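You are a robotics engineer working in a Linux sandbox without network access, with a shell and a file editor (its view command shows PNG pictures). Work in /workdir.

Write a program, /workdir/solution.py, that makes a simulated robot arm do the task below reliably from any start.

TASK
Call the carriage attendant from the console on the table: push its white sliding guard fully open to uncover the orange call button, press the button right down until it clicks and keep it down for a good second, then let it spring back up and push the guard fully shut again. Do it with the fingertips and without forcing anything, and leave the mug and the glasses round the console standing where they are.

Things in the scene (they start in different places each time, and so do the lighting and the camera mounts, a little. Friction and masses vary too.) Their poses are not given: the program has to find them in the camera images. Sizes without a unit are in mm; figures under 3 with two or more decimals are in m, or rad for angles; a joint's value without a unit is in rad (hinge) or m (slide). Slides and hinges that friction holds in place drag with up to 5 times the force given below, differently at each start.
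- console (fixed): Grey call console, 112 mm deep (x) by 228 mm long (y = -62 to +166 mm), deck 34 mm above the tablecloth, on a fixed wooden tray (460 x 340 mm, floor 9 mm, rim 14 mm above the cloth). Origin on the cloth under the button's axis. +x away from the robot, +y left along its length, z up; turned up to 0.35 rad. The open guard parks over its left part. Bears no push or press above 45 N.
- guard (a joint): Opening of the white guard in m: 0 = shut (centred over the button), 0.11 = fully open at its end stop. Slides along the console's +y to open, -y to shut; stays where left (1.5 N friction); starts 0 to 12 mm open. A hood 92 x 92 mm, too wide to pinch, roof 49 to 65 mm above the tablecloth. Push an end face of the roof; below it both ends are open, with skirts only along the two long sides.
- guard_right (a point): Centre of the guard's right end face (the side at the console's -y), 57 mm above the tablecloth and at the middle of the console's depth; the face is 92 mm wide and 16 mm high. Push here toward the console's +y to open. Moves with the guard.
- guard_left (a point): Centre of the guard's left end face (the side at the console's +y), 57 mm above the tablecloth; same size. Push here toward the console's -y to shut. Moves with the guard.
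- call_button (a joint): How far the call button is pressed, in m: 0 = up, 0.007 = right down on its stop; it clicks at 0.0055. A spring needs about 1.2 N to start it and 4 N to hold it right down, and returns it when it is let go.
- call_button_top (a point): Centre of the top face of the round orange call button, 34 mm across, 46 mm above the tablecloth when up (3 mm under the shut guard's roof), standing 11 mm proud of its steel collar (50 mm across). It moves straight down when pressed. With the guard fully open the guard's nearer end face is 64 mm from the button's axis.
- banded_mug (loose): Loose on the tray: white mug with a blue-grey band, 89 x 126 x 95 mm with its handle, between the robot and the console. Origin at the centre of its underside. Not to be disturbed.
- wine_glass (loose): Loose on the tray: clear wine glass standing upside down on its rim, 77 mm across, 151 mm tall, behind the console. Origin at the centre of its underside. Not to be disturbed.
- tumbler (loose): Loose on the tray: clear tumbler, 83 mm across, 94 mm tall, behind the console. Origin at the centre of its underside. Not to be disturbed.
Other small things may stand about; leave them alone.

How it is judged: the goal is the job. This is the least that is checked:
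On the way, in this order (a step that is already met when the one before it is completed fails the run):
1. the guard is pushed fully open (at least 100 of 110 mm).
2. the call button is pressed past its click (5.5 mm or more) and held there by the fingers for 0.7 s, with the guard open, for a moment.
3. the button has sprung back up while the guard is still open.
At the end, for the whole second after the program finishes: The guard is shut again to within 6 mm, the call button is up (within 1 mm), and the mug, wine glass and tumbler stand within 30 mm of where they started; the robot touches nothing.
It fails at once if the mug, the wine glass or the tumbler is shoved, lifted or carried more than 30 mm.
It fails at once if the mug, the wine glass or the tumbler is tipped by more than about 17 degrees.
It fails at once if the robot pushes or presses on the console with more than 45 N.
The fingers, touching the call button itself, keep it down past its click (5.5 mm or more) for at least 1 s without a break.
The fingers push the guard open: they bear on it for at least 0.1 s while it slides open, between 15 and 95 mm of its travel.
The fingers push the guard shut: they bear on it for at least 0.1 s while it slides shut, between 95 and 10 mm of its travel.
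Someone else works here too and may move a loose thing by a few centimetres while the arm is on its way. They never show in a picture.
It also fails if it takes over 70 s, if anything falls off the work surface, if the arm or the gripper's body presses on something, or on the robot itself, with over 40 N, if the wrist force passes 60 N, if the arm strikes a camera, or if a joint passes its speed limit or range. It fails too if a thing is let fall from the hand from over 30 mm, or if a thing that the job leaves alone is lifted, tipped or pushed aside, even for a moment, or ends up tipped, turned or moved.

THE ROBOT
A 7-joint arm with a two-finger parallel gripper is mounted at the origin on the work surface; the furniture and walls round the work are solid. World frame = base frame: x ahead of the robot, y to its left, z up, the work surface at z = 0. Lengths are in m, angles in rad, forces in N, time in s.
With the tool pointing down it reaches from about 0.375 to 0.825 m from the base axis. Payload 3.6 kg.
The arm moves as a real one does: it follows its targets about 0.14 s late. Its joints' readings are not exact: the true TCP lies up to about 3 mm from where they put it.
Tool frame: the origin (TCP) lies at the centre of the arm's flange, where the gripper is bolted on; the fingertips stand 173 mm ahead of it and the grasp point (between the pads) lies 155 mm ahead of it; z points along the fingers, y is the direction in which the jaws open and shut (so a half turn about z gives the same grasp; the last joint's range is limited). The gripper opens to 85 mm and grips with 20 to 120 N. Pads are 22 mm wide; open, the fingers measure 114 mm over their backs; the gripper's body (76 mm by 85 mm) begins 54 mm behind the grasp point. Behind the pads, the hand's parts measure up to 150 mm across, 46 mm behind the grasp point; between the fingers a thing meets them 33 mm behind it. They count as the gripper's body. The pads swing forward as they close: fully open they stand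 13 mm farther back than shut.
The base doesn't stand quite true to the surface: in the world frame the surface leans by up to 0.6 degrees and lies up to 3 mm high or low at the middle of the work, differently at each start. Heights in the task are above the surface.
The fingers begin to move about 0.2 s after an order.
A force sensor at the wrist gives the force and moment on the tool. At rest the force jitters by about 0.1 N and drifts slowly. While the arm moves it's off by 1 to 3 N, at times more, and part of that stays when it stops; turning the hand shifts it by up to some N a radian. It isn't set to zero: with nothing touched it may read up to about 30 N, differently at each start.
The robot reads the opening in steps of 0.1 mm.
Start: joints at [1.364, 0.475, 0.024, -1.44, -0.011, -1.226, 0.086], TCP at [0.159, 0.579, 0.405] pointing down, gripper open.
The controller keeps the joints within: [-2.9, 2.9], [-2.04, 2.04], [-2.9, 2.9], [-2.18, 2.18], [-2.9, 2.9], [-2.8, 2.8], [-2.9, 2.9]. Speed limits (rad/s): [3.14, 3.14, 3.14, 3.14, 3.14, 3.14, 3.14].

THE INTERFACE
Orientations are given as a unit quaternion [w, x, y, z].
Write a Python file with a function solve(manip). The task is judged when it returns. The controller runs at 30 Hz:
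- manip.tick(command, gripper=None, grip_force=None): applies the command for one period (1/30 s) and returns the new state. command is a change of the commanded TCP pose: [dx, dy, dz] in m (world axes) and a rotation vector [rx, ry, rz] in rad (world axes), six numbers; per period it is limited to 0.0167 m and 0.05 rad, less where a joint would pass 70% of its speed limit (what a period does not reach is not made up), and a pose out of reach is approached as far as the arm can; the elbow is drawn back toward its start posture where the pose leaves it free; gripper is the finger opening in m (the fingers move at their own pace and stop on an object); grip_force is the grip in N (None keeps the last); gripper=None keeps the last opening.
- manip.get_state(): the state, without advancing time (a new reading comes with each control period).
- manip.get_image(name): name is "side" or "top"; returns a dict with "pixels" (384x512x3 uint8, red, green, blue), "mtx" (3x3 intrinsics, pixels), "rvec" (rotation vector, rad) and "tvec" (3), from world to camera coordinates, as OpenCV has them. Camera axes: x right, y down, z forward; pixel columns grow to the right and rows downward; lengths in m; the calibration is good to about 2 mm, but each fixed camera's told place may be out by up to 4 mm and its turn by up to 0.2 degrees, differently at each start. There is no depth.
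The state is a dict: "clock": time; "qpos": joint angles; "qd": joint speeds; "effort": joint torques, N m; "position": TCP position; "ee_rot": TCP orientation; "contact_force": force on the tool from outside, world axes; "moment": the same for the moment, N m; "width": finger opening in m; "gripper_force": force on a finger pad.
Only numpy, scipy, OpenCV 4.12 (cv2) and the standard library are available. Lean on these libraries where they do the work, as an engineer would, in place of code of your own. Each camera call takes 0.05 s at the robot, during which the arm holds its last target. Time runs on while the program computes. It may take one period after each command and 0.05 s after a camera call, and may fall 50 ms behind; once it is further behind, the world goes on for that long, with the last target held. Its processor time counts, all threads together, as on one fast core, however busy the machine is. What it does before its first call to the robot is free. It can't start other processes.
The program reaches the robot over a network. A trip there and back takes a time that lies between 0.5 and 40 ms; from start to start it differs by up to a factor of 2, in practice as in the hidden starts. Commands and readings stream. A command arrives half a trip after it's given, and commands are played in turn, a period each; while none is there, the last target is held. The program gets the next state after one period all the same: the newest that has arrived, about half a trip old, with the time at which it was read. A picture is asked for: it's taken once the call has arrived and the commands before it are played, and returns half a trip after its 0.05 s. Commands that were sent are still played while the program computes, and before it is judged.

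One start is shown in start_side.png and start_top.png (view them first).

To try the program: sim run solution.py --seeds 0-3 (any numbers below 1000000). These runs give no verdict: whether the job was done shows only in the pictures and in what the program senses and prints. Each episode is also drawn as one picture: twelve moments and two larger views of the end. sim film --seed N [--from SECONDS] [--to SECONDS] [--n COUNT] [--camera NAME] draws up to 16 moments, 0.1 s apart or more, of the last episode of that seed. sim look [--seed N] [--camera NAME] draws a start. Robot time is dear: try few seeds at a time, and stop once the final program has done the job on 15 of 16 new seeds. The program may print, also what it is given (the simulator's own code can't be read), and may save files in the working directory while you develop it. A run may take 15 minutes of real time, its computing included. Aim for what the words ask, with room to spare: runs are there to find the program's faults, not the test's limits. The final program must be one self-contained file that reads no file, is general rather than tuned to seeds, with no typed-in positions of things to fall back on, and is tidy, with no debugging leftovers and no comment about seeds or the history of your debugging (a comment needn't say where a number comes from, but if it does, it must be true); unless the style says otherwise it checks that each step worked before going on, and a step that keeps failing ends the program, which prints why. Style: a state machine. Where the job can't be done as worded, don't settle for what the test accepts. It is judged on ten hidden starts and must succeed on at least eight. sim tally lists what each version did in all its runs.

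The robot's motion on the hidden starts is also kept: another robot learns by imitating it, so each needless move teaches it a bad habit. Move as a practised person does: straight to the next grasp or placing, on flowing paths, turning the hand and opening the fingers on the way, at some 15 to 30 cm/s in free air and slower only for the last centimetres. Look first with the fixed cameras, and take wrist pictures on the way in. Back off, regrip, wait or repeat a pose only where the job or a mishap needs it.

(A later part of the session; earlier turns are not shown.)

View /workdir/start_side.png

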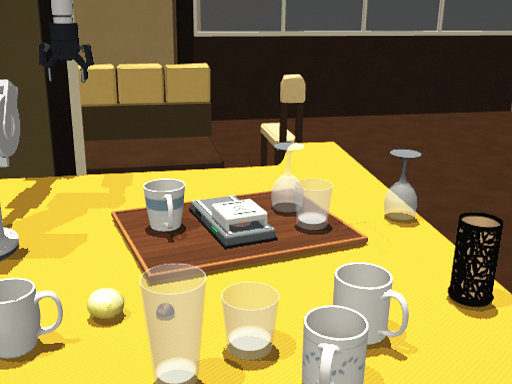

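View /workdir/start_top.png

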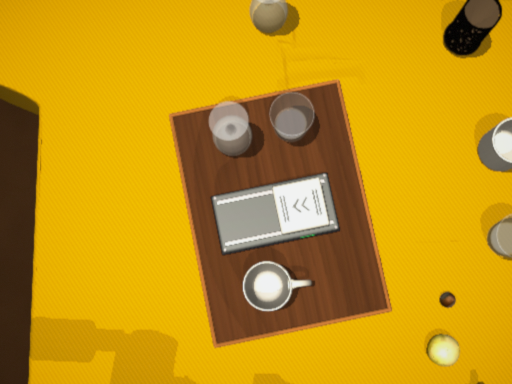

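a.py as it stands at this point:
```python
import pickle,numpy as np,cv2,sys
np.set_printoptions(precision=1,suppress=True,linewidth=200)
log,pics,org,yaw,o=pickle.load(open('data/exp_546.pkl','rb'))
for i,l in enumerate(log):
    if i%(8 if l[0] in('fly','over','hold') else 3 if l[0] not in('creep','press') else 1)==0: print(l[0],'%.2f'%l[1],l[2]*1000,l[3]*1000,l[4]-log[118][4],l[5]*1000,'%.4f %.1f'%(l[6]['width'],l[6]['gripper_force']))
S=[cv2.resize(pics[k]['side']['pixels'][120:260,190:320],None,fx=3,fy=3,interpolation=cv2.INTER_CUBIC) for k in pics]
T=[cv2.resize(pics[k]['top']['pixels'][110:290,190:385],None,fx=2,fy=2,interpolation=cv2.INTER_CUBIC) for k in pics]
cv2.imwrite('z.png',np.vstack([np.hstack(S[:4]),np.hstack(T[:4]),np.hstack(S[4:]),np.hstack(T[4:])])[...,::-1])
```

```bash
cd /workdir; cat > solution.py <<'E'
"""Call the attendant: slide the guard open, hold the button down, slide the guard shut.

The console is found in one picture from the top camera; the rest is done by touch with the
shut fingertips. The jaws lie along the console, so the lowered hand stays within the
console's depth, clear of the mug in front of it and the glasses behind. Units: m, rad, N, s.
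"""
from collections import Counter, deque
from enum import Enum, auto

import cv2
import numpy as np
from scipy.ndimage import gaussian_filter1d, map_coordinates
from scipy.optimize import least_squares
from scipy.spatial.transform import Rotation

# The console, in its own frame.
DECK_HALF_DEPTH = 0.056
DECK_RIGHT, DECK_LEFT = -0.062, 0.166
DECK_Z = 0.034
GUARD_HALF = 0.046
GUARD_TRAVEL = 0.110
ROOF_Z = 0.065
BUTTON_RADIUS = 0.017
BUTTON_Z = 0.046
BUTTON_TRAVEL = 0.007
OPENING, SHUTTING = 1, -1       # the directions of the two pushes along y

# The robot.
PERIOD = 1 / 30
LAG_TICKS = 5                   # from a command to the reading that shows it
TIP_AHEAD = 0.173
TIP_HALF_THICKNESS = 0.008      # from the tool's axis to the back of a shut fingertip
GRIP_FORCE = 40.0

# Fingertip heights and clearances.
OPEN_Z = 0.0535                 # above the button, below the roof's top edge
SHUT_Z = 0.051
OVER_GUARD_Z = 0.090
OVER_MUG_Z = 0.150
STANDOFF = 0.018                # gap to an end face as the fingers come down beside it

# Speeds, acceleration and forces.
FREE_SPEED, SLIDE_SPEED, MEET_SPEED, CREEP_SPEED = 0.28, 0.15, 0.05, 0.02
ACCELERATION = 0.7
PAD_TOUCH = 0.15
STOP_FORCE = 2.5                # rise over the guard's drag that marks an end stop
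HOLD_FORCE = 8.0
FORCE_LIMIT = 18.0

MAX_TRIES = 3


class StepFailed(Exception):
    """A step did not have its intended effect."""


class Frame:
    """An upright frame on the table."""

    def __init__(self, x, y, yaw):
        self.origin = np.array([x, y, 0.0])
        self.yaw = yaw
        self.axes = Rotation.from_euler("z", yaw).as_matrix()

    def to_world(self, points):
        return np.asarray(points) @ self.axes.T + self.origin

    def to_local(self, points):
        return (np.asarray(points) - self.origin) @ self.axes

    def shift(self, offset):
        self.origin = self.to_world(offset)


# ---------------------------------------------------------------- seeing

class Picture:
    """A calibrated picture whose layers can be sampled at world points."""

    def __init__(self, shot):
        self.mtx = np.asarray(shot["mtx"])
        self.rot = cv2.Rodrigues(np.asarray(shot["rvec"], float))[0]
        self.tvec = np.ravel(shot["tvec"])
        rgb = shot["pixels"].astype(np.float32)
        self.whiteness = rgb.min(axis=2)
        self.greyness = np.clip((self.whiteness / (rgb.max(axis=2) + 1) - 0.5) / 0.25, 0, 1)

    def sample(self, layer, points):
        u, v, w = np.moveaxis((points @ self.rot.T + self.tvec) @ self.mtx.T, -1, 0)
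        return map_coordinates(layer, [v / w, u / w], order=1, mode="nearest")


def grid(xs, ys, z):
    """Points on a level plane, indexed [x, y]."""
    return np.stack(np.meshgrid(xs, ys, z, indexing="ij"), axis=-1)[:, :, 0]


def match_console(top):
    """Find a grey rectangle of the deck's size among coloured surroundings: (score, frame)."""
    cell = 0.004
    xs, ys = np.arange(0.2, 0.95, cell), np.arange(-0.5, 0.5, cell)
    plan = top.sample(top.greyness, grid(xs, ys, DECK_Z))
    us, vs = np.arange(-30, 31) * cell, np.arange(-38, 39) * cell
    half_length = (DECK_LEFT - DECK_RIGHT) / 2
    matches = []
    for yaw in np.linspace(-0.48, 0.48, 25):
        local = np.abs(Frame(0, 0, yaw).to_local(grid(us, vs, 0.0)))
        outside = np.maximum(local[..., 0] - DECK_HALF_DEPTH, local[..., 1] - half_length)
        deck, border = outside < 0, (outside >= 0) & (outside < 0.016)
        template = (deck / deck.sum() - border / border.sum()).astype(np.float32)
        _, score, _, (col, row) = cv2.minMaxLoc(cv2.matchTemplate(plan, template, cv2.TM_CCORR))
        frame = Frame(xs[row] - us[0], ys[col] - vs[0], yaw)
        frame.shift([0, -half_length - DECK_RIGHT, 0])
        matches.append((score, frame))
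    return max(matches, key=lambda match: match[0])


def fit_console(top, rough):
    """Refine the console's frame by fitting the deck's outline to the edges near it."""
    along = np.linspace(GUARD_HALF + 0.024, DECK_LEFT - 0.012, 20)
    across = np.linspace(-0.032, 0.032, 20)
    sides = [(grid(-DECK_HALF_DEPTH, along, DECK_Z), [-1, 0, 0]),
             (grid(DECK_HALF_DEPTH, along, DECK_Z), [1, 0, 0]),
             (grid(across, DECK_RIGHT, DECK_Z), [0, -1, 0]),
             (grid(across, DECK_LEFT, DECK_Z), [0, 1, 0]),
             (grid(-GUARD_HALF, across, ROOF_Z), [-1, 0, 0])]
    model = np.vstack([points.reshape(-1, 3) for points, _ in sides])
    normals = np.repeat([normal for _, normal in sides], 20, axis=0)
    reach = np.linspace(-0.006, 0.006, 49)
    probes = rough.to_world(model[:, None] + reach[:, None] * normals[:, None])
    slopes = gaussian_filter1d(top.sample(top.whiteness, probes), 4, order=1, mode="nearest")
    edges = probes[np.arange(len(model)), slopes.argmin(axis=1)]
    fit = least_squares(lambda pose: ((Frame(*pose).to_local(edges) - model) * normals).sum(axis=1),
                        [*rough.origin[:2], rough.yaw], loss="soft_l1", f_scale=0.002, gtol=None)
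    return Frame(*fit.x)


def measure_guard(top, console):
    """Find the roof's two end edges along the console: (their contrast, the guard's opening)."""
    step = 0.0005
    ys = np.arange(-GUARD_HALF - 0.006, GUARD_TRAVEL + GUARD_HALF + 0.004, step)
    strip = console.to_world(grid(np.linspace(-0.03, 0.03, 25), ys, ROOF_Z))
    slope = gaussian_filter1d(top.sample(top.whiteness, strip).mean(axis=0), 3, order=1)
    width = round(2 * GUARD_HALF / step)
    contrast = np.sqrt(slope[:-width].clip(min=0) * (-slope[width:]).clip(min=0))
    return contrast.max(), ys[contrast.argmax()] + GUARD_HALF


# ---------------------------------------------------------------- moving

def round_corners(start, legs):
    """Dense points and speed limits along legs of (end point, speed, rounding at that end)."""
    ends = [start] + [end for end, _, _ in legs]
    points, limits = [start], [legs[0][1]]
    u = np.linspace(0, 1, 61)[1:, None]
    for i, (end, speed, rounding) in enumerate(legs):
        back, ahead = points[-1] - end, ends[min(i + 2, len(legs))] - end
        enter, leave = (end + side * min(0.9, rounding / max(np.linalg.norm(side), 1e-9))
                        for side in (back, ahead))
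        points.extend(points[-1] + u * (enter - points[-1]))
        if rounding:
            points.extend((1 - u) ** 2 * enter + 2 * u * (1 - u) * end + u ** 2 * leave)
        limits.extend([speed] * (len(points) - len(limits)))
    return np.array(points), np.minimum(limits, limits[1:] + limits[-1:])


def plan_path(start, legs, start_speed, end_speed):
    """One point per control period along the legs, within the speed and acceleration limits."""
    points, speeds = round_corners(start, legs)
    chords = np.diff(points, axis=0)
    lengths = np.linalg.norm(chords, axis=1) + 1e-12
    turns = np.linalg.norm(np.diff(chords / lengths[:, None], axis=0), axis=1) + 1e-12
    radii = (lengths[:-1] + lengths[1:]) / 2 / turns
    speeds[1:-1] = np.minimum(speeds[1:-1], np.sqrt(ACCELERATION * radii))
    speeds[0], speeds[-1] = start_speed, end_speed
    gain = 2 * ACCELERATION * np.r_[0, np.cumsum(lengths)]
    speeding_up = np.minimum.accumulate(speeds ** 2 - gain) + gain
    slowing_down = np.minimum.accumulate((speeds ** 2 + gain)[::-1])[::-1] - gain
    speeds = np.sqrt(np.minimum(speeding_up, slowing_down).clip(min=0))
    times = np.r_[0, np.cumsum(2 * lengths / (speeds[:-1] + speeds[1:]))]
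    ticks = np.linspace(0, times[-1], int(np.ceil(times[-1] / PERIOD)) + 1)[1:]
    return np.column_stack([np.interp(ticks, times, axis) for axis in points.T])


class Hand:
    """The shut, downward-pointing hand, steered by its fingertips in the world frame."""

    def __init__(self, manip):
        self.manip = manip
        self.state = manip.get_state()
        self.target = self.tip
        self.recent = deque([self.target] * (LAG_TICKS + 1), maxlen=LAG_TICKS + 1)
        self.tare = np.array(self.state["contact_force"])

    @property
    def rotation(self):
        return Rotation.from_quat(np.roll(self.state["ee_rot"], -1))

    @property
    def tip(self):
        return self.state["position"] + self.rotation.apply([0, 0, TIP_AHEAD])

    @property
    def yaw(self):
        x, y, _ = self.rotation.apply([1, 0, 0])
        return np.arctan2(y, x)

    @property
    def force(self):
        return self.state["contact_force"] - self.tare

    @property
    def touching(self):
        return self.state["gripper_force"] > PAD_TOUCH

    def path_error(self):
        """The way from the fingertips back to their path, at right angles to it."""
        error = self.recent[0] - self.tip
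        heading = self.recent[1] - self.recent[0]
        return error - heading * (heading @ error) / (heading @ heading + 1e-12)

    def step(self, target, turn=0.0, trim=0.0):
        """Spend one period going to target. The force reading is zeroed while nothing is touched."""
        command = np.r_[target - self.target + trim, 0, 0, turn]
        self.state = self.manip.tick(command, gripper=0.0, grip_force=GRIP_FORCE)
        self.target = target
        self.recent.append(target)
        if not self.touching:
            self.tare += 0.12 * np.clip(self.force, -2, 2)

    def check_force(self):
        if np.linalg.norm(self.force) > FORCE_LIMIT:
            raise StepFailed(f"met a resistance of {np.linalg.norm(self.force):.0f} N")

    def ease_off(self):
        """Take back the motion that was commanded but not yet made."""
        self.step(self.recent[1])
        self.recent.extend([self.target] * LAG_TICKS)

    def follow(self, legs, turn=0.0, end_speed=0.0, until=None, guarded=True):
        """Flow on along the legs, turning on the way. True if until() ended the move."""
        speed = np.linalg.norm(self.recent[-1] - self.recent[-2]) / PERIOD
        path = plan_path(self.target, legs, speed, end_speed)
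        covered = np.cumsum(np.linalg.norm(np.diff(path, axis=0, prepend=[self.target]), axis=1))
        share = np.minimum(covered / (0.8 * covered[-1]), 1)
        turns = np.diff(turn * share ** 2 * (3 - 2 * share), prepend=0)
        for point, angle in zip(path, turns):
            self.step(point, angle, trim=0.03 * self.path_error())
            if guarded:
                self.check_force()
            if until and until():
                return True
        return False


# ---------------------------------------------------------------- the job

class State(Enum):
    LOOK = auto()
    REACH_RIGHT_END = auto()
    SLIDE_OPEN = auto()
    PRESS = auto()
    HOLD = auto()
    RELEASE = auto()
    REACH_LEFT_END = auto()
    SLIDE_SHUT = auto()
    WITHDRAW = auto()
    DONE = auto()
    FAILED = auto()


def pushing_y(direction, opening):
    """The fingertips' y while they push the guard in that direction at that opening."""
    return opening - direction * (GUARD_HALF + TIP_HALF_THICKNESS)


class Job:
    """The state machine. Each state's method checks its own result and raises StepFailed."""

    def __init__(self, manip):
        self.manip = manip
        self.hand = Hand(manip)
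        self.console = None
        self.opening = None         # of the guard, as last seen or felt
        self.open_z = OPEN_Z
        # state: (action, next state, state to try again from)
        self.table = {
            State.LOOK: (self.look, State.REACH_RIGHT_END, State.LOOK),
            State.REACH_RIGHT_END: (self.reach_right_end, State.SLIDE_OPEN, State.REACH_RIGHT_END),
            State.SLIDE_OPEN: (self.slide_open, State.PRESS, State.REACH_RIGHT_END),
            State.PRESS: (self.press, State.HOLD, State.PRESS),
            State.HOLD: (self.hold, State.RELEASE, State.PRESS),
            State.RELEASE: (self.release, State.REACH_LEFT_END, State.PRESS),
            State.REACH_LEFT_END: (self.reach_left_end, State.SLIDE_SHUT, State.REACH_LEFT_END),
            State.SLIDE_SHUT: (self.slide_shut, State.WITHDRAW, State.REACH_LEFT_END),
            State.WITHDRAW: (self.withdraw, State.DONE, State.WITHDRAW),
        }

    def run(self):
        state, failures = State.LOOK, Counter()
        while state in self.table:
            action, onward, again = self.table[state]
            try:
                action()
                state = onward
            except StepFailed as why:
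                failures[state] += 1
                print(f"{state.name} failed (try {failures[state]} of {MAX_TRIES}): {why}")
                if state is not State.LOOK:
                    self.get_clear()
                state = again if failures[state] < MAX_TRIES else State.FAILED
        print("Attendant called, guard shut." if state is State.DONE else "Giving up.")

    # Moves in the console's frame. Legs are (y, z, speed, rounding), all on its centre line.

    @property
    def y(self):
        return self.console.to_local(self.hand.tip)[1]

    @property
    def z(self):
        return self.console.to_local(self.hand.tip)[2]

    def go(self, legs, **options):
        return self.hand.follow([(self.console.to_world([0, y, z]), speed, rounding)
                                 for y, z, speed, rounding in legs], **options)

    def get_clear(self):
        """After a mishap, give way to whatever pushes on the fingers and rise above the guard."""
        give = np.clip(0.002 * self.hand.force @ self.console.axes[:, 1], -0.008, 0.008)
        y, z = self.y + give, self.z
        self.hand.ease_off()
        self.go([(y, z + 0.003, SLIDE_SPEED, 0.004),
                 (y, max(OVER_GUARD_Z, z + 0.015), SLIDE_SPEED, 0)], guarded=False)

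    def meet_guard(self, direction, z, lead_in, turn=0.0):
        """From the end of lead_in, come down beside an end face and move in until it is felt."""
        face = pushing_y(direction, self.opening)
        legs = lead_in + [(face - direction * STANDOFF, z, SLIDE_SPEED, 0.008),
                          (face + direction * 0.025, z, MEET_SPEED, 0)]
        return self.go(legs, turn=turn, until=lambda: self.hand.touching and self.z < OVER_GUARD_Z)

    def slide_guard(self, direction, z, goal, tolerance):
        """Push the guard to the end stop at opening goal. Returns how far off the stop was felt."""
        stop = pushing_y(direction, goal)
        drag, track = [], deque(maxlen=3)

        def stopped():
            push = -direction * self.hand.force @ self.console.axes[:, 1]
            drag.append(push)
            track.append(self.y)
            if self.hand.touching:
                self.opening = np.clip(goal + self.y - stop, 0, GUARD_TRAVEL)
            return (len(drag) > 2 * LAG_TICKS and np.ptp(track) < 0.0006
                    and push > np.median(drag) + STOP_FORCE)

        legs = [(stop - direction * tolerance, z, SLIDE_SPEED, 0),
                (stop + direction * (tolerance + 0.012), z, CREEP_SPEED, 0)]
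        start = self.console.to_local(self.hand.target)[1]
        if not self.go([leg for leg in legs if direction * (leg[0] - start) > 0], until=stopped):
            raise StepFailed("the guard's end stop was not felt")
        miss = self.y - stop
        if abs(miss) > tolerance:
            raise StepFailed(f"the guard stopped {abs(miss) * 1000:.0f} mm from its end")
        self.hand.ease_off()
        self.opening = goal
        return miss

    def bear_down(self):
        """One period of pressing, ever more slowly as the force nears HOLD_FORCE."""
        speed = np.interp(self.hand.force[2], [1.0, 4.0, 5.5, HOLD_FORCE, FORCE_LIMIT],
                          [CREEP_SPEED, 0.005, 0.001, 0.0, -0.004])
        self.hand.step(self.hand.target - [0, 0, speed * PERIOD])
        self.hand.check_force()

    # The states.

    def look(self):
        top = Picture(self.manip.get_image("top"))
        score, rough = match_console(top)
        if score < 0.5:
            raise StepFailed("the console was not found in the top picture")
        self.console = fit_console(top, fit_console(top, rough))
        contrast, self.opening = measure_guard(top, self.console)
        if contrast < 1.0:
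            raise StepFailed("the guard was not found on the console")

    def reach_right_end(self):
        lead_in = [(pushing_y(OPENING, self.opening) - STANDOFF, ROOF_Z + 0.045, FREE_SPEED, 0.04)]
        if self.z > OVER_MUG_Z:
            lead_in.insert(0, (DECK_LEFT / 2, OVER_MUG_Z, FREE_SPEED, 0.10))
        turn = (self.console.yaw - self.hand.yaw + np.pi) % (2 * np.pi) - np.pi
        if not self.meet_guard(OPENING, self.open_z, lead_in, turn):
            raise StepFailed("the guard's right end was not felt")

    def slide_open(self):
        miss = self.slide_guard(OPENING, self.open_z, GUARD_TRAVEL, tolerance=0.010)
        self.console.shift([0, miss, 0])

    def press(self):
        self.go([(0, self.open_z + 0.002, FREE_SPEED, 0.003),
                 (0, self.open_z - 0.002, CREEP_SPEED, 0)], end_speed=CREEP_SPEED)
        touched = []
        for _ in range(round(4.0 / PERIOD)):
            self.bear_down()
            if self.hand.touching:
                touched.append(self.z)
            if len(touched) > 3 and np.ptp(touched[-3:]) < 0.0002 and self.hand.force[2] > 5.5:
                break
        else:
            raise StepFailed("the button's stop was not felt")
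        if np.ptp(touched) < 0.0055:
            raise StepFailed(f"the button gave only {np.ptp(touched) * 1000:.1f} mm")
        self.console.shift([0, 0, self.z - (BUTTON_Z - BUTTON_TRAVEL)])

    def hold(self):
        for _ in range(round(1.2 / PERIOD)):
            self.bear_down()
            if not self.hand.touching or self.z > BUTTON_Z - BUTTON_TRAVEL + 0.001:
                raise StepFailed("the button did not stay down")

    def release(self):
        """Lift gently, and feel the button follow the fingertips up."""
        self.go([(0, ROOF_Z, 1.5 * CREEP_SPEED, 0)], until=lambda: not self.hand.touching)
        if self.hand.touching or self.z < BUTTON_Z - 0.002:
            raise StepFailed("the button did not spring back up")

    def reach_left_end(self):
        lead_in = [(pushing_y(SHUTTING, self.opening) + STANDOFF, OVER_GUARD_Z, FREE_SPEED, 0.022)]
        if self.z < BUTTON_Z + 0.005:
            lead_in.insert(0, (0, OVER_GUARD_Z, FREE_SPEED, 0.04))
        if not self.meet_guard(SHUTTING, SHUT_Z, lead_in):
            raise StepFailed("the guard's left end was not felt")

    def slide_shut(self):
        self.slide_guard(SHUTTING, SHUT_Z, 0.0, tolerance=0.004)

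    def withdraw(self):
        y = self.y
        self.go([(y + 0.010, SHUT_Z + 0.004, SLIDE_SPEED, 0.008), (y + 0.020, OVER_GUARD_Z + 0.03, FREE_SPEED, 0)])
        if self.hand.touching:
            raise StepFailed("the fingers still touch something")


def solve(manip):
    Job(manip).run()
E
cat > dev_tail.py <<'E'

import pickle, os
class Spy:
    def __init__(s,m): s.m=m; s.log=[]; s.job=None; s.tag=''; s.pics={}
    def get_state(s): return s.m.get_state()
    def get_image(s,n):
        p=s.m.get_image(n); s.pics['first']=p; return p
    def tick(s,c,**k):
        st=s.m.tick(c,**k); j=s.job
        if not hasattr(s,'f'): s.f=Frame(*j.console.origin[:2],j.console.yaw); s.o=j.opening
        tip=st['position']+Rotation.from_quat(np.roll(st['ee_rot'],-1)).apply([0,0,TIP_AHEAD])
        s.log.append((s.tag,st['clock'],s.f.to_local(j.hand.target),s.f.to_local(tip),(st['contact_force']-j.hand.tare)@s.f.axes,st['gripper_force'],st,c))
        return st
def tweak(j): pass
def solve(manip):
    np.set_printoptions(precision=1,suppress=True)
    s=Spy(manip); j=Job(s); s.job=j; tweak(j)
    def wrap(k,a):
        def f():
            s.tag=k.name; n=len(s.log)
            try: a()
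            finally:
                L=s.log[n:]; s.tag='clear'
                if L:
                    T=np.array([l[3] for l in L if l[5]>PAD_TOUCH] or [np.zeros(3)])*1000
                    F=[np.linalg.norm(l[4]) for l in L]
                    print('%-15s t=%.1f'%(k.name,L[-1][1]),L[-1][3]*1000,'Fmax %.1f med %.1f'%(max(F),np.median(F)),'touch y %.1f..%.1f z %.1f..%.1f'%(T[:,1].min(),T[:,1].max(),T[:,2].min(),T[:,2].max()))
        return f
    j.table={k:(wrap(k,v[0]),)+v[1:] for k,v in j.table.items()}
    j.run()
    for c in('top','side'): s.pics[c]=manip.get_image(c)
    name='run_%d_%d'%(s.f.origin[0]*1e4,s.f.origin[1]*1e4)
    print(name,'yaw %.2f open %.1f'%(s.f.yaw,s.o*1000))
    pickle.dump((s.log,s.pics,s.f.origin,s.f.yaw,s.o),open(f'/workdir/data/{name}.pkl','wb'))
E
cat > show.py <<'E'
import pickle,numpy as np,sys
np.set_printoptions(precision=1,suppress=True,linewidth=200)
log=pickle.load(open(sys.argv[1],'rb'))[0]
t0,t1,k=map(float,sys.argv[2:5])
for l in [l for l in log if t0<=l[1]<=t1][::int(k)]: print(l[0][:11],'%.2f'%l[1],l[2]*1000,l[3]*1000,l[4],'%.2f'%l[5])
E
cat solution.py dev_tail.py > dev.py; sim run dev.py --seeds 0; python3 show.py data/run_* 2.8 30 2
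```

```text
seed 0: ran (20.97 s)
  peaks (forces smoothed over 0.04 s; joint_speed as a share of its limit): {'wrist_N': 27.76, 'joint_speed': 0.18}
  printed:
    REACH_RIGHT_END t=4.0 [  0.8 -51.3  53.5] Fmax 3.1 med 1.1 touch y -51.3..-51.3 z 53.5..53.5
    SLIDE_OPEN      t=5.0 [-0.9 47.6 52.3] Fmax 8.3 med 3.9 touch y -49.8..47.6 z 51.4..53.4
    PRESS           t=6.5 [ 0.6 -3.7 40.5] Fmax 12.5 med 1.5 touch y -3.7..47.6 z 40.5..52.3
    HOLD            t=6.6 [ 0.6 -3.7 40.3] Fmax 18.8 med 16.8 touch y -3.7..-3.7 z 40.3..40.5
    HOLD failed (try 1 of 3): met a resistance of 19 N
    PRESS           t=8.8 [ 0.  -6.6 40.5] Fmax 12.1 med 1.0 touch y -6.6..-4.6 z 40.5..47.7
    HOLD            t=9.0 [ 0.1 -6.6 40.3] Fmax 18.2 med 16.0 touch y -6.6..-6.6 z 40.3..40.4
    HOLD failed (try 2 of 3): met a resistance of 18 N
    PRESS           t=11.2 [-0.2 -6.3 40.5] Fmax 11.1 med 1.2 touch y -7.0..-6.2 z 40.5..47.5
    HOLD            t=12.4 [-0.2 -6.4 40.3] Fmax 17.4 med 16.6 touch y -6.4..-6.3 z 40.3..40.4
    RELEASE         t=12.8 [-2.5 -8.9 48.5] Fmax 16.3 med 4.5 touch y -8.6..-6.3 z 40.3..47.3
    REACH_LEFT_END  t=14.5 [  0.2 166.2  51.3] Fmax 2.9 med 0.9 touch y 166.2..166.2 z 51.3..51.3
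    SLIDE_SHUT      t=15.4 [ 0.3 55.9 52.5] Fmax 18.2 med 3.8 touch y 55.9..164.8 z 48.7..52.5
    SLIDE_SHUT failed (try 1 of 3): met a resistance of 18 N
    REACH_LEFT_END  t=17.1 [-0.6 56.3 50.9] Fmax 11.7 med 0.8 touch y 56.3..56.3 z 50.9..50.9
    SLIDE_SHUT      t=17.1 [-0.6 56.  50.9] Fmax 18.4 med 16.3 touch y 56.0..56.2 z 50.9..50.9
    SLIDE_SHUT failed (try 2 of 3): met a resistance of 18 N
    REACH_LEFT_END  t=18.8 [-0.7 56.3 51.4] Fmax 10.4 med 0.8 touch y 56.3..56.3 z 51.4..51.4
    SLIDE_SHUT      t=18.8 [-0.6 56.  51.4] Fmax 18.2 med 15.8 touch y 56.0..56.2 z 51.3..51.4
    SLIDE_SHUT failed (try 3 of 3): met a resistance of 18 N
    Giving up.
    run_5469_-792 yaw -0.34 open 10.0
seed 0 drawn, picture: /workdir/pics/film_10_0.png
1 run
REACH_RIGHT 2.83 [-23.7  79.  147.5] [-42.9 103.5 154.3] [ 0.1 -0.3  0.6] 0.00
REACH_RIGHT 2.89 [-15.4  62.9 143.5] [-32.3  89.  151. ] [ 0.6 -1.9  1. ] 0.00
REACH_RIGHT 2.96 [ -8.9  46.1 139.3] [-23.   73.7 147.2] [-0.1 -0.5  0.7] 0.00
REACH_RIGHT 3.02 [ -4.3  28.7 134.8] [-15.2  57.7 143.2] [ 0.3 -1.5  1.4] 0.00
REACH_RIGHT 3.09 [ -1.4  11.  130.1] [ -8.   41.7 139.6] [-0.5  1.2  0. ] 0.00
REACH_RIGHT 3.16 [ -0.1  -6.8 125.2] [ -2.4  25.1 135.8] [-0.2 -0.5 -0.7] 0.00
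REACH_RIGHT 3.23 [ -0.  -23.6 120.6] [  0.4   7.5 131.1] [ 0.4 -1.4  0.2] 0.00
REACH_RIGHT 3.29 [  0.  -37.  115.4] [  1.7 -10.2 126.4] [ 0.  -0.4 -0.5] 0.00
REACH_RIGHT 3.36 [ -0.  -47.  108.5] [  2.5 -27.3 121.3] [-0.2 -1.2 -0.3] 0.00
REACH_RIGHT 3.42 [ -0.  -54.4  99.8] [  2.8 -42.5 115.3] [-0.7 -2.3  0.8] 0.00
REACH_RIGHT 3.49 [  0.  -59.3  89.1] [  2.5 -51.1 107.7] [-0.4  0.8 -0.4] 0.00
REACH_RIGHT 3.56 [ -0.  -61.7  76.7] [  2.3 -58.   98.3] [ 0.6 -1.1 -0.1] 0.00
REACH_RIGHT 3.62 [ -0.  -62.   66.5] [  2.  -62.5  87.3] [-0.5 -0.6 -1.2] 0.00
REACH_RIGHT 3.69 [ -0.  -61.8  59.3] [  1.6 -64.6  76.5] [-0.  -0.3 -0.2] 0.00
REACH_RIGHT 3.76 [ -0.  -59.8  55.3] [  1.2 -64.9  67.6] [ 0.3 -0.1  0.1] 0.00
REACH_RIGHT 3.83 [ -0.  -55.5  53.6] [  1.  -62.8  60.8] [ 0.5  0.1 -0.2] 0.00
REACH_RIGHT 3.89 [  0.  -52.   53.5] [  0.8 -59.1  56.5] [ 0.   0.5 -0.8] 0.00
REACH_RIGHT 3.96 [  0.  -48.7  53.5] [  0.8 -55.1  54.4] [-0.2  0.6  0. ] 0.00
REACH_RIGHT 4.03 [  0.  -45.3  53.5] [  0.8 -51.3  53.5] [-0.4 -2.   2.3] 1.33
SLIDE_OPEN 4.09 [  0.  -41.6  53.5] [  0.8 -48.3  53.2] [ 0.1 -2.6  2.4] 1.38
SLIDE_OPEN 4.16 [  0.  -35.3  53.5] [  0.8 -44.7  52.9] [ 0.6 -3.8  2.4] 1.39
SLIDE_OPEN 4.22 [  0.  -26.   53.5] [  0.8 -39.1  52.5] [ 0.8 -3.8  3.1] 1.51
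SLIDE_OPEN 4.29 [ -0.  -16.1  53.5] [  0.3 -31.4  52. ] [ 1.9 -3.1  2.1] 1.52
SLIDE_OPEN 4.36 [ 0.  -6.1 53.5] [ -0.4 -22.   51.4] [ 1.6 -3.2  1.5] 1.58
SLIDE_OPEN 4.42 [-0.   3.8 53.5] [ -0.4 -11.7  51.5] [ 1.3 -3.   1.3] 1.56
SLIDE_OPEN 4.49 [-0.  13.7 53.5] [-0.3 -1.6 51.5] [ 1.9 -2.2  0.8] 1.55
SLIDE_OPEN 4.56 [ 0.  23.7 53.5] [-0.3  8.4 51.6] [ 2.6 -1.8  0.1] 1.55
SLIDE_OPEN 4.62 [ 0.  33.4 53.5] [-0.3 18.4 51.6] [ 3.3 -3.2  0.2] 1.54
SLIDE_OPEN 4.69 [ 0.  40.8 53.5] [-0.3 28.2 51.7] [ 2.9 -3.5 -0.3] 1.50
SLIDE_OPEN 4.76 [ 0.  44.9 53.5] [-0.5 37.  51.8] [ 2.5 -2.6 -0.8] 1.43
SLIDE_OPEN 4.83 [ 0.  46.7 53.5] [-0.7 43.5 51.9] [ 2.2 -2.  -1.5] 1.36
SLIDE_OPEN 4.89 [ 0.  48.  53.5] [-0.8 47.6 52.1] [ 1.2 -1.6 -2.4] 4.33
SLIDE_OPEN 4.96 [ 0.  49.4 53.5] [-0.8 47.5 52.2] [ 1.4 -6.2 -1.7] 3.18
PRESS 5.03 [ 0.  47.4 53.5] [-0.9 47.5 52.3] [ 1.6 -7.  -3.2] 3.60
PRESS 5.09 [ 0.  45.9 53.6] [-0.9 47.5 52.2] [ 1.5 -6.5 -0.4] 3.43
PRESS 5.16 [ 0.  41.6 53.7] [-0.9 47.5 52. ] [ 0.9 -5.8  5.2] 2.95
PRESS 5.22 [ 0.  34.3 54. ] [-1.  47.3 51.5] [ 0.9 -2.3  2.4] 1.14
PRESS 5.29 [ 0.  24.1 54.3] [-0.9 45.3 51.2] [ 0.3  0.1 -0.2] 0.00
PRESS 5.36 [-0.  12.2 54.8] [-1.2 41.3 51.8] [-1.2  4.1  0.6] 0.00
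PRESS 5.42 [-0.   2.8 55.1] [-0.6 28.7 52.8] [-0.4 -0.5 -0.1] 0.00
PRESS 5.49 [-0.  -3.8 55.3] [ 0.2 15.8 53.9] [ 0.1 -0.8  1. ] 0.00
PRESS 5.56 [-0.  -7.4 55. ] [ 1.   3.8 54.7] [0.2 0.1 1. ] 0.00
PRESS 5.62 [-0.  -8.5 52.9] [ 1.3 -4.8 55.1] [-0.  -1.9  0.6] 0.00
PRESS 5.69 [-0.  -8.5 51.5] [ 0.7 -6.1 54. ] [0.  0.4 0. ] 0.00
PRESS 5.76 [-0.  -8.5 50.2] [ 0.7 -6.8 53.1] [ 0.3  0.1 -0.1] 0.00
PRESS 5.83 [-0.  -8.5 48.8] [ 0.8 -6.6 52.4] [ 0.   0.3 -0.2] 0.00
PRESS 5.89 [-0.  -8.5 47.5] [ 1.  -6.2 51.7] [-0.1  0.1  0. ] 0.00
PRESS 5.96 [-0.  -8.5 46.2] [ 1.2 -5.6 51.1] [-0.   0.4  0. ] 0.00
PRESS 6.03 [-0.  -8.5 44.8] [ 1.1 -4.9 49.7] [-0.1  0.4  0.2] 0.00
PRESS 6.09 [-0.  -8.5 43.5] [ 0.8 -4.  48. ] [ 0.1  0.3 -0.3] 0.00
PRESS 6.16 [-0.  -8.5 42.2] [ 0.6 -3.5 46.3] [-0.1 -1.   1.6] 0.80
PRESS 6.22 [-0.  -8.5 41. ] [ 0.6 -3.6 44.7] [-0.  -0.6  2. ] 1.13
PRESS 6.29 [-0.  -8.5 39.9] [ 0.6 -3.6 43.1] [-0.1 -0.2  2.8] 1.44
PRESS 6.36 [-0.  -8.5 39.1] [ 0.6 -3.6 41.8] [ 0.2 -0.3  3.2] 1.70
PRESS 6.42 [-0.  -8.5 38.5] [ 0.6 -3.6 40.6] [-0.6  1.8  4.8] 2.86
PRESS 6.49 [-0.  -8.5 38.2] [ 0.6 -3.7 40.5] [-0.7  3.2 12.1] 6.15
HOLD 6.56 [-0.  -8.5 38.3] [ 0.6 -3.7 40.4] [-1.8  3.3 16.3] 8.32
clear 6.62 [-0.  -8.5 38.5] [ 0.6 -3.7 40.3] [-3.1  3.7 20.6] 10.27
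clear 6.69 [-0.  -8.1 38.3] [ 0.7 -3.7 40.2] [-3.8  4.  24.3] 12.08
clear 6.76 [-0.  -5.5 39.4] [ 0.7 -3.7 40.1] [-5.   3.2 27.2] 13.52
clear 6.83 [-0.  -0.5 41.5] [ 0.7 -3.6 40.1] [-4.9  1.6 27.5] 13.71
clear 6.89 [-0.   2.9 44. ] [ 0.6 -3.5 40.3] [-0.7  0.  19.9] 9.73
clear 6.96 [-0.   3.8 48.2] [ 0.6 -3.4 40.6] [ 0.3 -2.4  7.5] 3.78
clear 7.03 [-0.   3.8 55.1] [-0.1 -3.3 42.1] [ 3.1 -2.4  1.9] 1.56
clear 7.09 [-0.   3.8 64.4] [-1.5 -1.3 46.9] [-0.4 -0.8  0.6] 0.57
clear 7.16 [-0.   3.8 74. ] [-1.9  1.  54.6] [-0.2  1.   0.6] 0.00
clear 7.22 [-0.   3.8 82.5] [-1.2  3.2 64.4] [ 0.1  0.  -0.3] 0.00
clear 7.29 [-0.   3.8 88.3] [-0.5  5.6 74. ] [-0.4 -0.5 -0.2] 0.00
clear 7.36 [-0.   3.8 91. ] [-0.3  8.2 81.9] [ 0.4 -0.2  0.7] 0.00
PRESS 7.42 [-0.   3.5 90.7] [-0.2  9.6 87. ] [-0.4  0.   0.1] 0.00
PRESS 7.49 [-0.   2.3 87.1] [ 0.   9.  89.1] [ 0.2 -0.3  0.3] 0.00
PRESS 7.56 [-0.   0.  80.8] [ 0.2  8.3 88.8] [ 0.1  0.3 -1. ] 0.00
PRESS 7.62 [-0.  -3.2 71.9] [ 1.8  6.2 87.4] [-0.   0.   0.3] 0.00
PRESS 7.69 [-0.  -6.2 63.4] [ 3.3  3.  80.7] [1.  0.2 0.1] 0.00
PRESS 7.76 [-0.  -8.1 57.6] [ 2.4 -1.2 72.2] [-0.3 -0.1 -0.1] 0.00
PRESS 7.83 [-0.  -8.5 54.3] [ 1.5 -4.9 64.6] [ 0.1  0.1 -1.1] 0.00
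PRESS 7.89 [-0.  -8.5 53. ] [ 1.1 -8.1 59.2] [ 0.3  0.2 -0.3] 0.00
PRESS 7.96 [-0.  -8.5 51.7] [  1.2 -10.8  55.9] [-0.2 -0.4 -0.4] 0.00
PRESS 8.03 [-0.  -8.5 50.3] [  1.1 -11.6  53.8] [ 0.1 -0.6 -0.4] 0.00
PRESS 8.09 [-0.  -8.5 49. ] [  0.8 -10.   52.1] [-0.1  0.3  0.3] 0.00
PRESS 8.16 [-0.  -8.5 47.7] [ 0.4 -8.5 50.5] [-0.1 -0.3 -0. ] 0.00
PRESS 8.22 [-0.  -8.5 46.3] [ 0.  -6.8 49.1] [-0.1 -0.1  0.4] 0.00
PRESS 8.29 [-0.  -8.5 45. ] [-0.3 -5.1 47.7] [0.3 0.2 0.3] 0.43
PRESS 8.36 [-0.  -8.5 43.7] [-0.4 -4.7 46.4] [-0.2  0.4  1.6] 0.77
PRESS 8.43 [-0.  -8.5 42.5] [-0.3 -4.8 45.1] [-0.4  1.6  2.1] 1.05
PRESS 8.49 [-0.  -8.5 41.5] [-0.3 -5.1 43.9] [-0.4  2.1  2.5] 1.28
PRESS 8.56 [-0.  -8.5 40.7] [-0.1 -5.6 42.8] [-0.4  2.5  3. ] 1.49
PRESS 8.62 [-0.  -8.5 40. ] [-0.1 -6.1 41.8] [-0.4  2.3  3. ] 1.68
PRESS 8.69 [-0.  -8.5 39.3] [ 0.  -6.4 41. ] [-0.8  2.9  3.6] 1.84
PRESS 8.76 [-0.  -8.5 38.7] [ 0.  -6.6 40.5] [-0.8  4.5  9.1] 4.44
HOLD 8.82 [-0.  -8.5 38.7] [ 0.1 -6.6 40.4] [-1.8  4.5 12.6] 6.36
HOLD 8.89 [-0.  -8.5 38.8] [ 0.1 -6.6 40.4] [-2.5  4.5 14.5] 7.24
HOLD 8.96 [-0.  -8.5 39. ] [ 0.1 -6.6 40.3] [-2.7  4.6 16.5] 8.26
clear 9.03 [-0.  -8.5 39.2] [ 0.1 -6.6 40.3] [-3.4  4.6 18. ] 8.97
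clear 9.09 [-0.  -8.1 39. ] [ 0.1 -6.6 40.3] [-4.1  4.6 19.4] 9.68
clear 9.16 [-0.  -5.5 40.2] [ 0.1 -6.6 40.3] [-4.3  3.9 20.2] 10.09
clear 9.22 [-0.  -1.  42.4] [ 0.1 -6.5 40.3] [-3.3  1.9 18.8] 9.54
clear 9.29 [ 0.   1.2 45.6] [ 0.  -6.4 40.4] [ 0.6 -0.6 13.4] 6.89
clear 9.36 [-0.   1.4 51. ] [-0.2 -6.2 40.9] [ 2.5 -1.5  2.8] 1.82
clear 9.43 [-0.   1.4 59.3] [-1.  -5.8 43.8] [0.1 3.2 1.5] 1.19
clear 9.49 [-0.   1.4 69. ] [-1.6 -5.6 50.1] [-0.6 -0.6 -0.6] 0.00
clear 9.56 [-0.   1.4 78.4] [-2.  -3.2 58.9] [ 0.3  0.1 -0.4] 0.00
clear 9.62 [-0.   1.4 85.7] [-1.3 -0.5 68.9] [1.2 0.4 0.8] 0.00
clear 9.69 [-0.   1.4 90. ] [-0.6  2.3 77.9] [0.3 0.1 0.3] 0.00
PRESS 9.76 [-0.   1.4 91.5] [-0.6  5.4 84.6] [-0.3  1.3  0.6] 0.00
PRESS 9.82 [-0.   0.7 89.2] [-0.2  5.5 88.3] [ 0.3 -0.4  0.4] 0.00
PRESS 9.89 [-0.  -0.7 84.2] [-0.1  5.3 88.8] [-0.4 -0.4 -0.3] 0.00
PRESS 9.96 [-0.  -2.9 76.6] [ 0.6  4.6 88.6] [-1.  -0.4  0.7] 0.00
PRESS 10.03 [-0.  -5.5 67.2] [ 3.6  2.8 84.3] [ 2.4  1.8 -1.5] 0.00
PRESS 10.09 [-0.  -7.6 60.1] [ 2.9 -0.6 76.2] [ 0.3 -0.2  0. ] 0.00
PRESS 10.16 [-0.  -8.4 55.6] [ 1.9 -4.1 67.9] [-0.7  0.2 -1.2] 0.00
PRESS 10.22 [-0.  -8.5 53.6] [ 1.2 -6.9 61.3] [-1.  -0.3 -0.2] 0.00
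PRESS 10.29 [-0.  -8.5 52.3] [ 1.  -9.2 57.1] [ 0.3 -0.8 -0. ] 0.00
PRESS 10.36 [-0.  -8.5 51. ] [  1.1 -11.1  54.5] [ 0.3 -0.8  0.1] 0.00
PRESS 10.43 [-0.  -8.5 49.6] [  1.  -11.8  52.7] [ 0.3 -0.4  0.3] 0.00
PRESS 10.49 [-0.  -8.5 48.3] [  0.8 -10.5  51.1] [ 0.2 -0.3  0. ] 0.00
PRESS 10.56 [-0.  -8.5 47. ] [ 0.5 -9.2 49.6] [0.  0.  0.3] 0.00
PRESS 10.62 [-0.  -8.5 45.6] [ 0.1 -7.7 48.2] [ 0.3 -0.2  0.3] 0.00
PRESS 10.69 [-0.  -8.5 44.3] [-0.2 -6.3 46.9] [ 0.5 -0.6  1.9] 0.67
PRESS 10.76 [-0.  -8.5 43.2] [-0.2 -6.3 45.6] [-0.4 -0.   2.2] 0.93
PRESS 10.82 [-0.  -8.5 42.2] [-0.2 -6.2 44.4] [ 0.1 -1.1  2.4] 1.17
PRESS 10.89 [-0.  -8.5 41.3] [-0.2 -6.2 43.3] [ 0.1 -0.3  3.1] 1.39
PRESS 10.96 [-0.  -8.5 40.6] [-0.2 -6.2 42.3] [0.1 0.2 2.9] 1.58
PRESS 11.03 [-0.  -8.5 39.9] [-0.2 -6.3 41.4] [-0.3  1.   3.6] 1.75
PRESS 11.09 [-0.  -8.5 39.4] [-0.2 -6.3 40.6] [-0.5  1.8  3.7] 1.92
PRESS 11.16 [-0.  -8.5 38.9] [-0.2 -6.3 40.5] [-1.1  2.7 10.7] 5.34
HOLD 11.22 [-0.  -8.5 39. ] [-0.2 -6.3 40.4] [-0.7  2.9 13.2] 6.67
HOLD 11.29 [-0.  -8.5 39.1] [-0.2 -6.3 40.4] [-1.2  2.7 13.6] 6.94
HOLD 11.36 [-0.  -8.5 39.2] [-0.2 -6.3 40.4] [-1.6  2.7 14.3] 7.21
HOLD 11.43 [-0.  -8.5 39.4] [-0.2 -6.3 40.4] [-1.8  2.7 14.8] 7.46
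HOLD 11.49 [-0.  -8.5 39.6] [-0.2 -6.3 40.4] [-2.5  2.7 15.4] 7.69
HOLD 11.56 [-0.  -8.5 39.8] [-0.2 -6.3 40.3] [-2.8  2.5 15.9] 7.92
HOLD 11.62 [-0.  -8.5 40. ] [-0.1 -6.3 40.3] [-3.3  2.6 16.4] 8.14
HOLD 11.69 [-0.  -8.5 40.2] [-0.1 -6.3 40.3] [-3.8  2.6 16.7] 8.36
HOLD 11.76 [-0.  -8.5 40.4] [-0.2 -6.3 40.3] [-3.1  2.8 16.5] 8.28
HOLD 11.82 [-0.  -8.5 40.7] [-0.2 -6.3 40.3] [-2.4  2.9 16.6] 8.25
HOLD 11.89 [-0.  -8.5 40.9] [-0.2 -6.3 40.3] [-1.7  2.9 16.2] 8.22
HOLD 11.96 [-0.  -8.5 41.1] [-0.2 -6.3 40.3] [-1.5  3.1 16.2] 8.19
HOLD 12.03 [-0.  -8.5 41.3] [-0.2 -6.3 40.3] [-1.2  3.  16. ] 8.15
HOLD 12.09 [-0.  -8.5 41.5] [-0.2 -6.3 40.3] [-0.5  3.4 16.3] 8.12
HOLD 12.16 [-0.  -8.5 41.8] [-0.2 -6.4 40.3] [-0.9  3.5 16.3] 8.22
HOLD 12.22 [-0.  -8.5 42. ] [-0.2 -6.4 40.3] [-1.   3.5 16.5] 8.31
HOLD 12.29 [-0.  -8.5 42.2] [-0.2 -6.4 40.3] [-0.9  3.2 16.6] 8.39
HOLD 12.36 [-0.  -8.5 42.4] [-0.2 -6.4 40.3] [-0.6  3.3 16.5] 8.47
RELEASE 12.43 [-0.  -8.5 43. ] [-0.2 -6.3 40.4] [-0.7  3.4 14. ] 7.23
RELEASE 12.49 [-0.  -8.5 44.9] [-0.2 -6.3 40.5] [-0.7  3.1  9.8] 4.89
RELEASE 12.56 [-0.  -8.5 46.9] [-0.2 -6.4 40.8] [1.3 3.1 3.3] 1.84
RELEASE 12.62 [-0.  -8.5 48.8] [-0.7 -6.8 42. ] [1.9 2.3 2.9] 1.59
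RELEASE 12.69 [-0.  -8.5 50.7] [-1.5 -7.6 44. ] [1.4 1.4 2.2] 1.19
RELEASE 12.76 [-0.  -8.5 52.6] [-2.2 -8.4 46.2] [0.7 0.9 1.7] 0.76
RELEASE 12.82 [-0.  -8.5 54.6] [-2.5 -8.9 48.5] [-0.1  0.  -0.1] 0.00
REACH_LEFT_ 12.89 [-0.  -8.5 56.9] [-2.1 -9.2 51. ] [-0.2 -0.3 -0.1] 0.00
REACH_LEFT_ 12.96 [-0.  -8.4 61.9] [-1.4 -9.2 53.8] [ 0.3 -0.1  0.2] 0.00
REACH_LEFT_ 13.03 [-0.  -7.1 69.9] [-1.  -9.1 58. ] [ 0.4 -0.5 -0.6] 0.00
REACH_LEFT_ 13.09 [-0.  -3.3 78.2] [-0.4 -8.9 64.5] [-0.   0.5 -0.3] 0.00
REACH_LEFT_ 13.16 [-0.   3.  84.5] [ 0.6 -8.4 72.2] [0.3 0.  0.6] 0.00
REACH_LEFT_ 13.22 [-0.  12.1 88.9] [ 1.8 -7.1 79.5] [ 0.3 -1.7  0.1] 0.00
REACH_LEFT_ 13.29 [-0.  24.9 91.2] [ 1.3 -0.6 85.4] [ 0.4 -1.1 -0.2] 0.00
REACH_LEFT_ 13.36 [ 0.  41.  91.5] [ 0.9 13.3 88.7] [ 0.5  1.8 -0.3] 0.00
REACH_LEFT_ 13.43 [ 0.  59.5 91.5] [ 0.9 29.  91.5] [-0.3  1.1  0.9] 0.00
REACH_LEFT_ 13.49 [ 0.  78.1 91.5] [ 1.3 45.2 93.9] [-1.  -0.4 -0.2] 0.00
REACH_LEFT_ 13.56 [-0.  96.7 91.5] [ 1.3 63.3 94.6] [-0.4  0.1 -0.3] 0.00
REACH_LEFT_ 13.62 [  0.  115.4  91.5] [ 1.2 82.  94.8] [-0.8 -0.1 -0.9] 0.00
REACH_LEFT_ 13.69 [ -0.  132.5  91.5] [  1.  100.8  94.8] [0.1 0.9 0.1] 0.00
REACH_LEFT_ 13.76 [  0.  146.6  91.5] [  0.4 119.8  94.7] [ 0.4 -0.1  0.3] 0.00
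REACH_LEFT_ 13.82 [ -0.  157.5  91. ] [ -0.7 138.5  94.5] [-0.9  0.2 -0.1] 0.00
REACH_LEFT_ 13.89 [  0.  165.1  88.3] [ -0.2 152.8  94. ] [0.8 0.7 0. ] 0.00
REACH_LEFT_ 13.96 [  0.  170.1  83.4] [ -0.1 162.   91.8] [-0.9  0.1  1.4] 0.00
REACH_LEFT_ 14.03 [ -0.  173.   75.9] [ -0.7 167.9  87.4] [-0.4 -0.2  0. ] 0.00
REACH_LEFT_ 14.09 [ -0.  173.5  66.1] [ -0.5 171.7  80.6] [-0.4  0.2  0.6] 0.00
REACH_LEFT_ 14.16 [  0.  173.4  58.7] [  0.6 173.9  72.6] [-0.   0.6 -0.5] 0.00
REACH_LEFT_ 14.22 [ -0.  171.5  54.4] [  1.9 174.7  64.9] [ 0.7  0.4 -0.7] 0.00
REACH_LEFT_ 14.29 [ -0.  167.3  52.6] [  1.1 174.   58.2] [ 0.1  0.5 -0.4] 0.00
REACH_LEFT_ 14.36 [ -0.  163.7  52.5] [  0.4 171.4  54.1] [ 0.  -0.5 -0.6] 0.00
REACH_LEFT_ 14.43 [ -0.  160.3  52.5] [  0.2 167.8  52.2] [-0.1 -0.5  0. ] 0.00
SLIDE_SHUT 14.49 [ -0.  157.   52.5] [  0.2 164.8  50.8] [0.1 2.7 3. ] 1.34
SLIDE_SHUT 14.56 [ -0.  152.1  52.5] [ -0.1 161.3  49.3] [1.  2.4 2.5] 1.38
SLIDE_SHUT 14.62 [ -0.  144.2  52.5] [ -0.4 157.1  48.7] [1.6 2.7 1.9] 1.44
SLIDE_SHUT 14.69 [ -0.  134.3  52.5] [ -0.5 150.6  48.8] [ 2.5  3.4 -1.7] 1.50
SLIDE_SHUT 14.76 [ -0.  124.3  52.5] [ -0.8 141.7  49. ] [ 1.3  3.  -2.2] 1.52
SLIDE_SHUT 14.82 [ -0.  114.3  52.5] [ -0.9 131.8  49.6] [-0.5  2.9 -2.5] 1.52
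SLIDE_SHUT 14.89 [ -0.  104.3  52.5] [ -0.9 121.7  50.2] [-0.5  2.2 -2.9] 1.52
SLIDE_SHUT 14.96 [-0.  94.4 52.5] [ -0.7 111.6  50.8] [-1.2  2.6 -1.8] 1.52
SLIDE_SHUT 15.03 [-0.  84.4 52.5] [ -0.4 101.6  51.3] [-1.2  2.2 -2.6] 1.52
SLIDE_SHUT 15.09 [-0.  74.4 52.5] [-0.2 91.6 51.7] [-2.   3.3 -1.9] 1.52
SLIDE_SHUT 15.16 [-0.  64.5 52.5] [-0.1 81.6 51.9] [-2.   3.1 -2.3] 1.52
SLIDE_SHUT 15.22 [-0.  56.3 52.5] [ 0.1 71.7 52.1] [-1.2  3.2 -1.9] 1.51
SLIDE_SHUT 15.29 [-0.  51.3 52.5] [ 0.2 62.5 52.3] [-1.3  2.7 -2.3] 1.45
SLIDE_SHUT 15.36 [-0.  49.1 52.5] [ 0.3 56.  52.3] [-1.7 12.1 -0.4] 7.86
SLIDE_SHUT 15.43 [-0.  47.8 52.5] [ 0.3 55.9 52.5] [-2. 18. -2.] 9.18
clear 15.49 [-0.  50.  52.5] [ 0.2 55.8 52.5] [-1.8 20.3 -3.1] 10.35
clear 15.56 [-0.  51.4 52.8] [ 0.2 55.9 52.5] [-1.4 19.  -3.1] 9.76
clear 15.62 [-0.  55.6 53.7] [ 0.2 55.9 52.6] [-0.2 17.5 -3.8] 8.72
clear 15.69 [ 0.  60.9 54.9] [ 0.  56.3 52.6] [ 4.   7.6 -6.7] 3.91
clear 15.76 [-0.  63.5 57.2] [-0.8 56.5 53.4] [ 1.4  1.4 -0.6] 0.67
clear 15.82 [-0.  63.9 61.8] [-1.7 57.1 54.9] [-0.1 -0.3 -0.5] 0.00
clear 15.89 [-0.  63.9 69.3] [-1.8 58.7 58.4] [ 0.2  0.2 -0.6] 0.00
clear 15.96 [-0.  63.9 78.6] [-1.1 59.8 64.4] [ 0.1  0.  -0.4] 0.00
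clear 16.02 [-0.  63.9 85.7] [-0.3 60.7 72.2] [ 0.5 -0.8  0.5] 0.00
clear 16.09 [-0.  63.9 90. ] [ 0.4 61.6 80. ] [0.3 0.4 0.9] 0.00
REACH_LEFT_ 16.16 [-0.  63.9 91.5] [ 0.7 62.3 86. ] [-0.1 -0.1  0.7] 0.00
REACH_LEFT_ 16.23 [ 0.  66.2 91.3] [ 0.8 62.8 89.4] [ 0.1 -0.3  0.3] 0.00
REACH_LEFT_ 16.29 [ 0.  69.9 89.1] [ 0.8 63.9 90.6] [-0.1 -0.5  0.3] 0.00
REACH_LEFT_ 16.36 [-0.  72.6 83.2] [ 1.  65.7 91. ] [ 0.2 -0.3  0.4] 0.00
REACH_LEFT_ 16.43 [-0.  73.9 73.8] [ 1.2 68.3 88.8] [-1.2 -1.1  0.5] 0.00
REACH_LEFT_ 16.49 [-0.  74.  64.2] [ 3.  72.4 82.9] [0.2 0.5 0.6] 0.00
REACH_LEFT_ 16.56 [ 0.  73.7 57.6] [ 3.5 76.1 74. ] [-0.5  1.4 -0.8] 0.00
REACH_LEFT_ 16.62 [-0.  71.4 53.9] [ 2.2 75.6 65.3] [ 0.1  0.1 -1.2] 0.00
REACH_LEFT_ 16.69 [-0.  67.  52.5] [ 1.  74.6 59.1] [-1.   1.  -0.7] 0.00
REACH_LEFT_ 16.76 [-0.  63.6 52.5] [ 0.3 71.8 55.5] [-0.1  0.1 -0.3] 0.00
REACH_LEFT_ 16.82 [-0.  60.4 52.5] [-0.  68.5 53.8] [0.4 0.3 0.4] 0.00
REACH_LEFT_ 16.89 [-0.  57.1 52.5] [-0.2 65.  52.8] [ 0.9 -0.2  0.1] 0.00
REACH_LEFT_ 16.96 [-0.  53.8 52.5] [-0.5 61.2 51.9] [-0.1 -0.6 -0.1] 0.00
REACH_LEFT_ 17.02 [-0.  50.5 52.5] [-0.7 57.3 51.1] [-0.3 -0.1  0.7] 0.00
SLIDE_SHUT 17.09 [-0.  47.2 52.5] [-0.6 56.2 50.9] [-2.  11.7  7.8] 5.72
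clear 17.16 [-0.  45.9 52.5] [-0.6 56.  51. ] [-2.9 18.2  7.5] 9.12
clear 17.23 [-0.  50.9 52.5] [-0.6 56.  51. ] [-2.1 17.4  6.1] 8.77
clear 17.29 [-0.  53.8 52.8] [-0.6 56.1 51. ] [-1.3 15.4  6. ] 7.90
clear 17.36 [-0.  59.3 53.4] [-0.7 56.4 51. ] [1.6 7.3 3.8] 3.89
clear 17.43 [ 0.  62.9 54.7] [-1.5 56.6 51.2] [ 0.5  0.4 -0.8] 0.36
clear 17.49 [-0.  64.  58.1] [-3.6 57.5 52. ] [-0.6 -0.4 -0.7] 0.00
clear 17.56 [-0.  64.  64.4] [-3.1 59.7 53.8] [-0.5  0.6 -1.6] 0.00
clear 17.62 [-0.  64.  73.5] [-2.  61.  58.6] [ 0.1  0.6 -0.9] 0.00
clear 17.69 [-0.  64.  82.3] [-1.1 61.9 66.3] [-0.6 -0.1  0.1] 0.00
clear 17.76 [-0.  64.  88.2] [-0.2 62.6 75.1] [-0.1 -0.3  0.4] 0.00
clear 17.82 [-0. 64. 91.] [ 0.5 63.  82.8] [ 0.9 -0.   1. ] 0.00
REACH_LEFT_ 17.89 [-0.  64.9 91.5] [ 0.7 63.4 87.9] [0.2 0.7 0.7] 0.00
REACH_LEFT_ 17.96 [ 0.  68.4 90.6] [ 0.7 63.9 90.4] [-0.1 -0.1  0.7] 0.00
REACH_LEFT_ 18.02 [-0.  71.6 86.6] [ 0.9 65.2 91. ] [ 0.3 -0.2 -0.2] 0.00
REACH_LEFT_ 18.09 [-0.  73.7 78.9] [ 1.  67.  90.9] [-0.2 -0.7  1.6] 0.00
REACH_LEFT_ 18.16 [-0.  74.2 68.6] [ 1.9 70.1 86.8] [ 0.  -0.4 -0.3] 0.00
REACH_LEFT_ 18.23 [-0.  74.2 60.5] [ 3.9 74.1 79.2] [ 0.4 -1.  -0. ] 0.00
REACH_LEFT_ 18.29 [-0.  73.  55.4] [ 2.8 75.3 70.1] [ 0.9  0.5 -0.4] 0.00
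REACH_LEFT_ 18.36 [-0.  69.5 52.9] [ 1.7 74.4 62.5] [0.1 0.2 0.2] 0.00
REACH_LEFT_ 18.43 [-0.  65.4 52.5] [ 0.7 72.9 57.7] [-0.6  0.7 -0.2] 0.00
REACH_LEFT_ 18.49 [-0.  62.2 52.5] [ 0.2 69.6 55.2] [ 0.1  0.  -0.4] 0.00
REACH_LEFT_ 18.56 [-0.  58.9 52.5] [ 0.  66.3 54. ] [-0.6 -0.2  0.7] 0.00
REACH_LEFT_ 18.62 [-0.  55.6 52.5] [-0.3 62.9 53. ] [-0.5  0.5 -1. ] 0.00
REACH_LEFT_ 18.69 [-0.  52.3 52.5] [-0.6 59.4 52.1] [-0.1  0.1 -0.3] 0.00
REACH_LEFT_ 18.76 [-0.  49.1 52.5] [-0.7 56.3 51.4] [-1.4  8.   6.6] 4.95
SLIDE_SHUT 18.82 [-0.  46.7 52.5] [-0.6 56.  51.4] [-2.8 16.   8.2] 8.12
clear 18.89 [-0.  50.7 52.5] [-0.6 55.9 51.4] [-2.4 19.1  7.5] 9.76
clear 18.96 [ 0.  52.1 52.7] [-0.6 56.  51.4] [-2.2 17.4  7.2] 8.99
clear 19.02 [-0.  56.4 53.3] [-0.7 56.2 51.5] [ 0.4 11.6  5.4] 6.12
clear 19.09 [ 0.  61.5 54.2] [-0.8 56.5 51.5] [3.8 3.  0.3] 1.81
clear 19.16 [-0.  63.8 56.5] [-2.6 56.9 52. ] [-0.2 -0.7  0.1] 0.00
clear 19.23 [-0.  64.  61.3] [-3.6 58.5 53.1] [0.2 0.1 0. ] 0.00
clear 19.29 [-0. 64. 69.] [-2.7 60.4 56.4] [ 0.1 -0.3 -1. ] 0.00
clear 19.36 [-0.  64.  78.5] [-1.7 61.4 62.8] [ 0.2 -0.5 -1.6] 0.00
clear 19.43 [-0.  64.  85.7] [-0.7 62.2 71.3] [0.3 0.4 0.1] 0.00
clear 19.49 [-0. 64. 90.] [ 0.2 62.7 79.7] [ 0.8 -0.1  0.8] 0.00
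```

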